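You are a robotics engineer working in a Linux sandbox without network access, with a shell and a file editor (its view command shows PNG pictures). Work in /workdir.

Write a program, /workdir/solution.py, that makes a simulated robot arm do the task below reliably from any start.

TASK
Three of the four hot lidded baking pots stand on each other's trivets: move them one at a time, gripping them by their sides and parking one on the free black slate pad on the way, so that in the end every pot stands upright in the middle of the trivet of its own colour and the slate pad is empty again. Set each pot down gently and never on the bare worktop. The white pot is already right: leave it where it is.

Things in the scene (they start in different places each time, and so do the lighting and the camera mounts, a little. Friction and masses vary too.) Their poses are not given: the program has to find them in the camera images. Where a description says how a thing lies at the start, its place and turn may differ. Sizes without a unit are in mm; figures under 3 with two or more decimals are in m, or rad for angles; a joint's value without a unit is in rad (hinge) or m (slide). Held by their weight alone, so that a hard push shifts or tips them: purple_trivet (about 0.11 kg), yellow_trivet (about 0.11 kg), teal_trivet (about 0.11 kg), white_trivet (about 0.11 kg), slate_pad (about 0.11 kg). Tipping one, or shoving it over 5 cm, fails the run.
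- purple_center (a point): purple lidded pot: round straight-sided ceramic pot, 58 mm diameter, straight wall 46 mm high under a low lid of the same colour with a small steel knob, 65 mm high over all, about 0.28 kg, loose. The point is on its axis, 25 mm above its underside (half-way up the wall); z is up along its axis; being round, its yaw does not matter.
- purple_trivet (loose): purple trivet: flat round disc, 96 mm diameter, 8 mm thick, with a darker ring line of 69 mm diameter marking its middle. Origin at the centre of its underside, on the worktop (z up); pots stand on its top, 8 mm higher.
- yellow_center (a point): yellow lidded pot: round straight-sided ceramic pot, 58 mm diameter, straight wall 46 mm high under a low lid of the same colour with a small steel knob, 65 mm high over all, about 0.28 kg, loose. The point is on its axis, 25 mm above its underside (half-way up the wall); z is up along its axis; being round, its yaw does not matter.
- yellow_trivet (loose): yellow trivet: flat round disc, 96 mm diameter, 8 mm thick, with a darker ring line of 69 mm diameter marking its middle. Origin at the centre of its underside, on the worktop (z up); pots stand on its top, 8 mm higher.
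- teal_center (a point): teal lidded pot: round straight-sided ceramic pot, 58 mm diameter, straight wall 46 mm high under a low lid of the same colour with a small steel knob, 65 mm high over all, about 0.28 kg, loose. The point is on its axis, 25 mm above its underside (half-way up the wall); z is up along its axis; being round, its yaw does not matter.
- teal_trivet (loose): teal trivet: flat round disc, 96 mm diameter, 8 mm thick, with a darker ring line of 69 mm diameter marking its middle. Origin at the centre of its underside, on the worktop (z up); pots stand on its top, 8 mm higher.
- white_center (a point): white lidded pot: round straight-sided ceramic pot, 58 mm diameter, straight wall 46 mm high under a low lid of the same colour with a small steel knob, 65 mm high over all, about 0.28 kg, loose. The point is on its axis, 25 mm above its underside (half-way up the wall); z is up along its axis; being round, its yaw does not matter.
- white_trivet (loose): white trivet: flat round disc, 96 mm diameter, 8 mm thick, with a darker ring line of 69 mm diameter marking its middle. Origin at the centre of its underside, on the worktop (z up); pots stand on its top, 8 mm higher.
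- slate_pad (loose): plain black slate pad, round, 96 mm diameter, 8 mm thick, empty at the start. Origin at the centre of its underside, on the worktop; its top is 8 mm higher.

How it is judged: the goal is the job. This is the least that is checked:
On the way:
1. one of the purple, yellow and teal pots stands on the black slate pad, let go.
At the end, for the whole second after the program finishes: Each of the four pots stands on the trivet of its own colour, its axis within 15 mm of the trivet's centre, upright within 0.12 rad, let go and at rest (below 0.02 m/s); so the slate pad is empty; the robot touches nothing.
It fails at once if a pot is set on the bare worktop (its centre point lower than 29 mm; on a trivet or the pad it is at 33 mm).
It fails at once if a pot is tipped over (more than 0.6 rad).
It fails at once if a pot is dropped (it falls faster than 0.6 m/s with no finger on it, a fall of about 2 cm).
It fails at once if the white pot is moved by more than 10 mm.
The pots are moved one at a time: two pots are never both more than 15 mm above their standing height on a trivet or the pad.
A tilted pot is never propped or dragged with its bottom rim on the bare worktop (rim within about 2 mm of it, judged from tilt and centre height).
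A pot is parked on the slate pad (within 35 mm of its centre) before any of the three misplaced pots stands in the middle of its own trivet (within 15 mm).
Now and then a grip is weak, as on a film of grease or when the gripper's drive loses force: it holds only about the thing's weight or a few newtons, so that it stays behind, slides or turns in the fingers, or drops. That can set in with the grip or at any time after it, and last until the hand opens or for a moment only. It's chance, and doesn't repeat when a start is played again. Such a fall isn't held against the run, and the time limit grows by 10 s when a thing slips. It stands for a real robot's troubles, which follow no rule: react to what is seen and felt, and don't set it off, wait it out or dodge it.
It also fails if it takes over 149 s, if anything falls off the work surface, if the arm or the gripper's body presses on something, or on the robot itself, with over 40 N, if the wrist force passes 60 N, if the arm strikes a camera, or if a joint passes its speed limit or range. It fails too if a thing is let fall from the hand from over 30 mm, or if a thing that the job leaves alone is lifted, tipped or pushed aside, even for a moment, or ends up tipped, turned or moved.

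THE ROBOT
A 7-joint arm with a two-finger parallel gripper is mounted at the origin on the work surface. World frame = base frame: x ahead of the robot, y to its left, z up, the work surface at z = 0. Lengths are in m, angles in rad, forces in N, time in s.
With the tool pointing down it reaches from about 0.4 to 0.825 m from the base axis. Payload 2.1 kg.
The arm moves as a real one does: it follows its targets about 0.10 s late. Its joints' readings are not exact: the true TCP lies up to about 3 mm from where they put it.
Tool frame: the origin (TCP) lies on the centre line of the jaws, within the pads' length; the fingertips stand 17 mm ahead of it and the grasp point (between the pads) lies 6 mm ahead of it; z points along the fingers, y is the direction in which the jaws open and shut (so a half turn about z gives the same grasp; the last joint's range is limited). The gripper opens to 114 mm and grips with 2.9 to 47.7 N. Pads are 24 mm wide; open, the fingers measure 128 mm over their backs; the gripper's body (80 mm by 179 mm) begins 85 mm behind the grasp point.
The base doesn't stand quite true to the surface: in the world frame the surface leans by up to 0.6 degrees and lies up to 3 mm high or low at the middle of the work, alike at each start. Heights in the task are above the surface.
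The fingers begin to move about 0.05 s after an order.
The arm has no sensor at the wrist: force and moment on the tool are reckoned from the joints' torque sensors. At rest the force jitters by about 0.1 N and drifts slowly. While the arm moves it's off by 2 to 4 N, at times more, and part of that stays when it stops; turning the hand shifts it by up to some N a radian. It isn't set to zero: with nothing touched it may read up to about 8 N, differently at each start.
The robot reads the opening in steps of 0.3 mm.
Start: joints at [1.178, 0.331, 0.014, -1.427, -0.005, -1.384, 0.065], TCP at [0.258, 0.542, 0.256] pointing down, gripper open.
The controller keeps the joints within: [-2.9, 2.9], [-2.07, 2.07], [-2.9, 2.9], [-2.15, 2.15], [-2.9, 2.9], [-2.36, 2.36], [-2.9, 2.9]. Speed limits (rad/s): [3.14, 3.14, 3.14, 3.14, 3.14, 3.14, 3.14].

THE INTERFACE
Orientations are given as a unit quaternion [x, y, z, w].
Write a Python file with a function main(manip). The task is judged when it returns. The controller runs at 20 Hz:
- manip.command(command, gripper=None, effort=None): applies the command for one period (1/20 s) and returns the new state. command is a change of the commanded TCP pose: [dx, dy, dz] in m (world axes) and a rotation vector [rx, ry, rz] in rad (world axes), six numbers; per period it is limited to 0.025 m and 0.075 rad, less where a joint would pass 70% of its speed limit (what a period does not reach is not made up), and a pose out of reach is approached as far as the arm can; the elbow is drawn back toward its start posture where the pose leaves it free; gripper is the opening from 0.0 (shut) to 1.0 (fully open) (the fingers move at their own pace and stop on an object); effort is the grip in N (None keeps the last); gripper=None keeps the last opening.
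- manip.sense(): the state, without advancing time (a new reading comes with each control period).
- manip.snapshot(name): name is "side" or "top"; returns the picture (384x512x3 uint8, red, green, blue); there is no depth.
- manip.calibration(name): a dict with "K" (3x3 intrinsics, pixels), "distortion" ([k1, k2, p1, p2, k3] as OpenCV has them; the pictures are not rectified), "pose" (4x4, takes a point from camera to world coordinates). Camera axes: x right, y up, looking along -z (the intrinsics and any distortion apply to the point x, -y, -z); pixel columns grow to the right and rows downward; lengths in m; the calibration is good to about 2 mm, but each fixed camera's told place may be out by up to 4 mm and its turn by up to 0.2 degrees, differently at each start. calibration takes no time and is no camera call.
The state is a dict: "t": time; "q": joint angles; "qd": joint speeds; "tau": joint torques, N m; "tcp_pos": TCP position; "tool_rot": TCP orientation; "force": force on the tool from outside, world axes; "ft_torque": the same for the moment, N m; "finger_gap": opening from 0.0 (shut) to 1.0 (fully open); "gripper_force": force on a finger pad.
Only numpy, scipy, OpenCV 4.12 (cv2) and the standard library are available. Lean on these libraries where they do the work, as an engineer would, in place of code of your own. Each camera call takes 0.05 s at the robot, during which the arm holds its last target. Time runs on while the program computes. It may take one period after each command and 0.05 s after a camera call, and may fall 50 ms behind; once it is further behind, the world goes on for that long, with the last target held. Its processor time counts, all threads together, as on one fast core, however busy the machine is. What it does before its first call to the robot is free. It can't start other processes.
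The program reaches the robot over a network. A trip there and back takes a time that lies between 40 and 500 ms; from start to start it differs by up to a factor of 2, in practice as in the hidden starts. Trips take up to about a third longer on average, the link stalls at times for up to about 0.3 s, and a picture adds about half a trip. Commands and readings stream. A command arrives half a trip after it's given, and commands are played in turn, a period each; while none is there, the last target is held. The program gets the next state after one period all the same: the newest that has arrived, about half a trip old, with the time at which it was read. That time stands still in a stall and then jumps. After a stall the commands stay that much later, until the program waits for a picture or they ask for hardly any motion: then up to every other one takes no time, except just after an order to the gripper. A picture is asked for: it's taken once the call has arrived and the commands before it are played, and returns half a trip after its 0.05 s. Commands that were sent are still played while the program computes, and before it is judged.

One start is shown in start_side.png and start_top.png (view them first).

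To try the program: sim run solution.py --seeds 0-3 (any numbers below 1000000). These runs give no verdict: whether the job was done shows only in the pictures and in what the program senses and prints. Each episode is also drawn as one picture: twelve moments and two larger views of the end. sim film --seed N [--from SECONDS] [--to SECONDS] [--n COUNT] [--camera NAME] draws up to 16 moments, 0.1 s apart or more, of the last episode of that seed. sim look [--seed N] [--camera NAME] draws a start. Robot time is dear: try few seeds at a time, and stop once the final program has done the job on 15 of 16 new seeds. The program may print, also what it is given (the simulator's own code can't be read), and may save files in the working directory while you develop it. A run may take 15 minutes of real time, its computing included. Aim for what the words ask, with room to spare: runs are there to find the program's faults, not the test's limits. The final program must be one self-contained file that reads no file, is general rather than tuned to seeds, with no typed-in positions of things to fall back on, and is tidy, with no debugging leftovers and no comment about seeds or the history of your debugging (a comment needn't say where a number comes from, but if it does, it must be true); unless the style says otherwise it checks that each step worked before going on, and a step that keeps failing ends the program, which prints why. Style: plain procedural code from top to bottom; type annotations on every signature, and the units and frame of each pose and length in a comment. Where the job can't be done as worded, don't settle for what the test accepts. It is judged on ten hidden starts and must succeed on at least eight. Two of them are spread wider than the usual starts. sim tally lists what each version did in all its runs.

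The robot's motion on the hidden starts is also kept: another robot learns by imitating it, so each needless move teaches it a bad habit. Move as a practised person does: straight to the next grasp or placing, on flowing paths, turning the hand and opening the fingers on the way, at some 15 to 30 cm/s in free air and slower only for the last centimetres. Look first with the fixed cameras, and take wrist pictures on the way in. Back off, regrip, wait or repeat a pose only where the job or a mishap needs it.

View /workdir/start_side.png

View /workdir/start_top.png

```bash
cd /workdir; ls -la; sim --help; sim run --help; sim look --help; sim film --help; nproc; python3 -V
```

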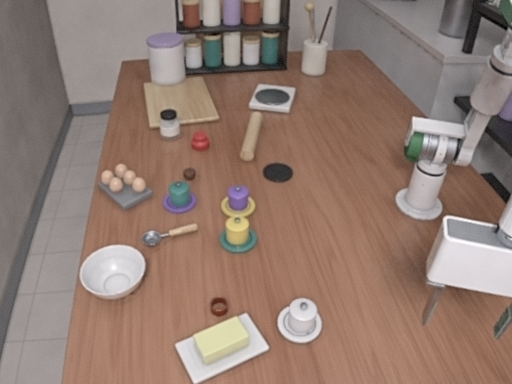

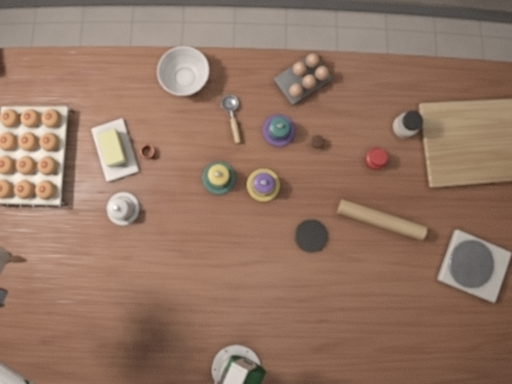

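```text
total 508
drwxr-xr-x  3 agent agent   4096 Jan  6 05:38 .
drwxr-xr-x 23 root  root    4096 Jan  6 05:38 ..
drwxr-xr-x  2 agent agent   4096 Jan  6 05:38 pics
-rw-r--r--  1 agent agent 262301 Jan  1  1970 start_side.png
-rw-r--r--  1 agent agent 238638 Jan  1  1970 start_top.png
usage: sim [-h] {run,look,film,tally} ...

positional arguments:
  {run,look,film,tally}

options:
  -h, --help            show this help message and exit
usage: sim run [-h] [--seeds SEEDS] [--film] program

positional arguments:
  program

options:
  -h, --help     show this help message and exit
  --seeds SEEDS
  --film
usage: sim look [-h] [--seed SEED] [--camera CAMERA]

options:
  -h, --help       show this help message and exit
  --seed SEED
  --camera CAMERA
usage: sim film [-h] [--seed SEED] [--from START] [--to STOP] [--n N]
                [--camera CAMERA]

options:
  -h, --help       show this help message and exit
  --seed SEED
  --from START
  --to STOP
  --n N
  --camera CAMERA
4
Python 3.13.15
```

```bash
cd /workdir; mkdir -p data; cat > probe.py <<'E'
import numpy as np, cv2, pickle, time, os
def main(manip):
    s=manip.sense()
    d={'s':s}
    for n in ('top','side'):
        d[n]=manip.snapshot(n); d['c'+n]=manip.calibration(n)
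        print(manip.sense()['t'])
    k=len(os.listdir('data'))
    pickle.dump(d,open(f'data/{k:03d}.pkl','wb'))
    if k==0: print(s,d['ctop'],d['cside'])
E
time sim run probe.py --seeds 0-1; sim look --seed 2; sim look --seed 3 --camera top; ls pics data; sim tally
```

```text
seed 0: ran (2.02 s)
  peaks (forces smoothed over 0.04 s; joint_speed as a share of its limit): {'wrist_N': 0.15, 'joint_speed': 0.0}
  printed:
    0.25
    0.6
seed 1: ran (2.03 s)
  peaks (forces smoothed over 0.04 s; joint_speed as a share of its limit): {'wrist_N': 0.15, 'joint_speed': 0.0}
  printed:
    0.2667
    0.5917
    {'t': 0.0, 'q': array([ 1.17940567e+00,  3.34751450e-01,  1.72845602e-02, -1.42731125e+00,
           -3.98042182e-05, -1.38035288e+00,  6.62320206e-02]), 'qd': array([-6.49800870e-03, -4.84068136e-05,  1.22523404e-03,  2.01416308e-03,
            3.77536391e-03,  1.07394931e-03,  8.51761238e-04]), 'tau': array([  0.71670659, -18.99023172,  -0.0925612 ,  13.74731454,
            -0.34699467,   0.58192712,  -0.10575007]), 'tcp_pos': array([0.25446138, 0.54482344, 0.25273859]), 'tool_rot': array([ 0.84471668,  0.53520616, -0.00197691, -0.00204764]), 'force': array([-0.32287525, -3.15266547, -0.75479889]), 'ft_torque': array([-0.12622551,  0.04515798, -0.15519866]), 'gripper_force': 0.0, 'finger_gap': 1.0000176149374669} {'K': array([[434.26422832,   0.        , 255.52317811],
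           [  0.        , 434.26422832, 190.34293778],
           [  0.        ,   0.        ,   1.        ]]), 'distortion': array([-0.11623125,  0.        ,  0.        ,  0.        ,  0.        ]), 'pose': array([[-2.01347446e-02,  9.93377949e-01, -1.13114289e-01,
             3.69048825e-01],
           [-9.99797055e-01, -1.99302470e-02,  2.93853661e-03,
            -1.97128411e-02],
           [ 6.64681740e-04,  1.13150500e-01,  9.93577638e-01,
             1.28035580e+00],
           [ 0.00000000e+00,  0.00000000e+00,  0.00000000e+00,
             1.00000000e+00]])} {'K': array([[428.8352617 ,   0.        , 251.11576364],
           [  0.        , 428.8352617 , 191.9489912 ],
           [  0.        ,   0.        ,   1.        ]]), 'distortion': array([-0.16326089,  0.        ,  0.        ,  0.        ,  0.        ]), 'pose': array([[-0.98119413, -0.13468034,  0.13827254,  0.66876005],
           [ 0.19262037, -0.63691292,  0.74648465,  0.83859557],
           [-0.01246924,  0.75908046,  0.65087739,  0.80068423],
           [ 0.        ,  0.        ,  0.        ,  1.        ]])}
2 run
picture: /workdir/pics/look_1.png
picture: /workdir/pics/look_2.png
data:
000.pkl
001.pkl

pics:
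look_1.png
look_2.png
version 1, probe.py: 2 runs, on seeds 0-1; peak wrist force 0 N, highest fall 0 mm, largest shift of a thing to be left alone 0 mm
The program as it stands hasn't run.

real	0m5.514s
user	0m0.041s
sys	0m0.007s
```

View /workdir/pics/look_1.png

View /workdir/pics/look_2.png

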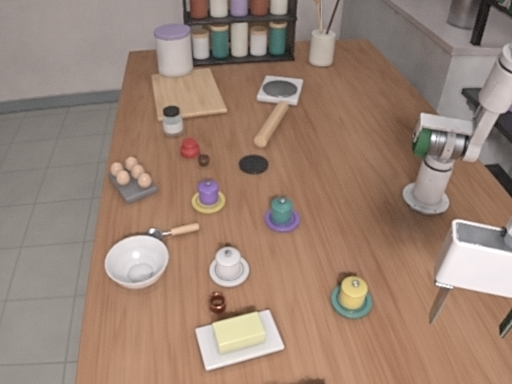

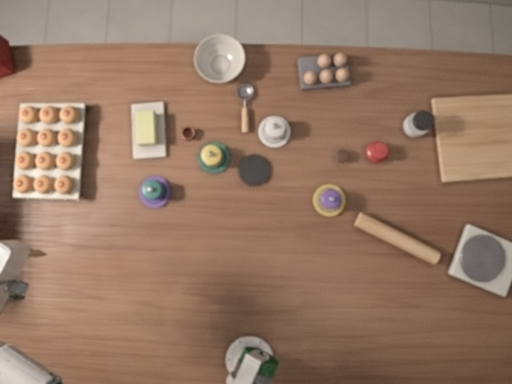

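```bash
cd /workdir; ls data; sed -i "s/k=len(os.listdir('data'))/k=int(abs(d['ctop']['pose'][0,3])*1e6)/" probe.py; sim run probe.py --seeds 2-13 | grep -v peaks | tr '\n' ' '; ls data
cat > mont.py <<'E'
import pickle,glob,cv2,numpy as np
D=[pickle.load(open(f,'rb')) for f in sorted(glob.glob('data/*.pkl'))]
for n in('top','side'):
    ims=[d[n][:,:,::-1] for d in D][:12]
    cv2.imwrite(f'pics/m_{n}.png',np.vstack([np.hstack(ims[i:i+4]) for i in range(0,12,4)]))
E
python3 mont.py
```

View /workdir/pics/m_top.png

View /workdir/pics/m_side.png

```text
000.pkl
001.pkl
seed 2: ran (2.07 s)   printed:     0.2917     0.65 seed 3: ran (2.02 s)   printed:     0.2667     0.6083 seed 4: ran (2.1 s)   printed:     0.2917     0.6917 seed 5: ran (1.89 s)   printed:     0.1167     0.525 seed 6: ran (1.92 s)   printed:     0.175     0.5417 seed 7: ran (1.94 s)   printed:     0.225     0.5583 seed 8: ran (2.16 s)   printed:     0.3333     0.725 seed 9: ran (1.87 s)   printed:     0.2167     0.4917 seed 10: ran (1.92 s)   printed:     0.2167     0.5167 seed 11: ran (2.1 s)   printed:     0.3083     0.6417 seed 12: ran (2.18 s)   printed:     0.2667     0.7333 seed 13: ran (1.78 s)   printed:     0.1583     0.4167 12 run 000.pkl
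001.pkl
366255.pkl
369718.pkl
376117.pkl
377130.pkl
377914.pkl
378741.pkl
388612.pkl
392011.pkl
399974.pkl
402354.pkl
404720.pkl
405971.pkl
```

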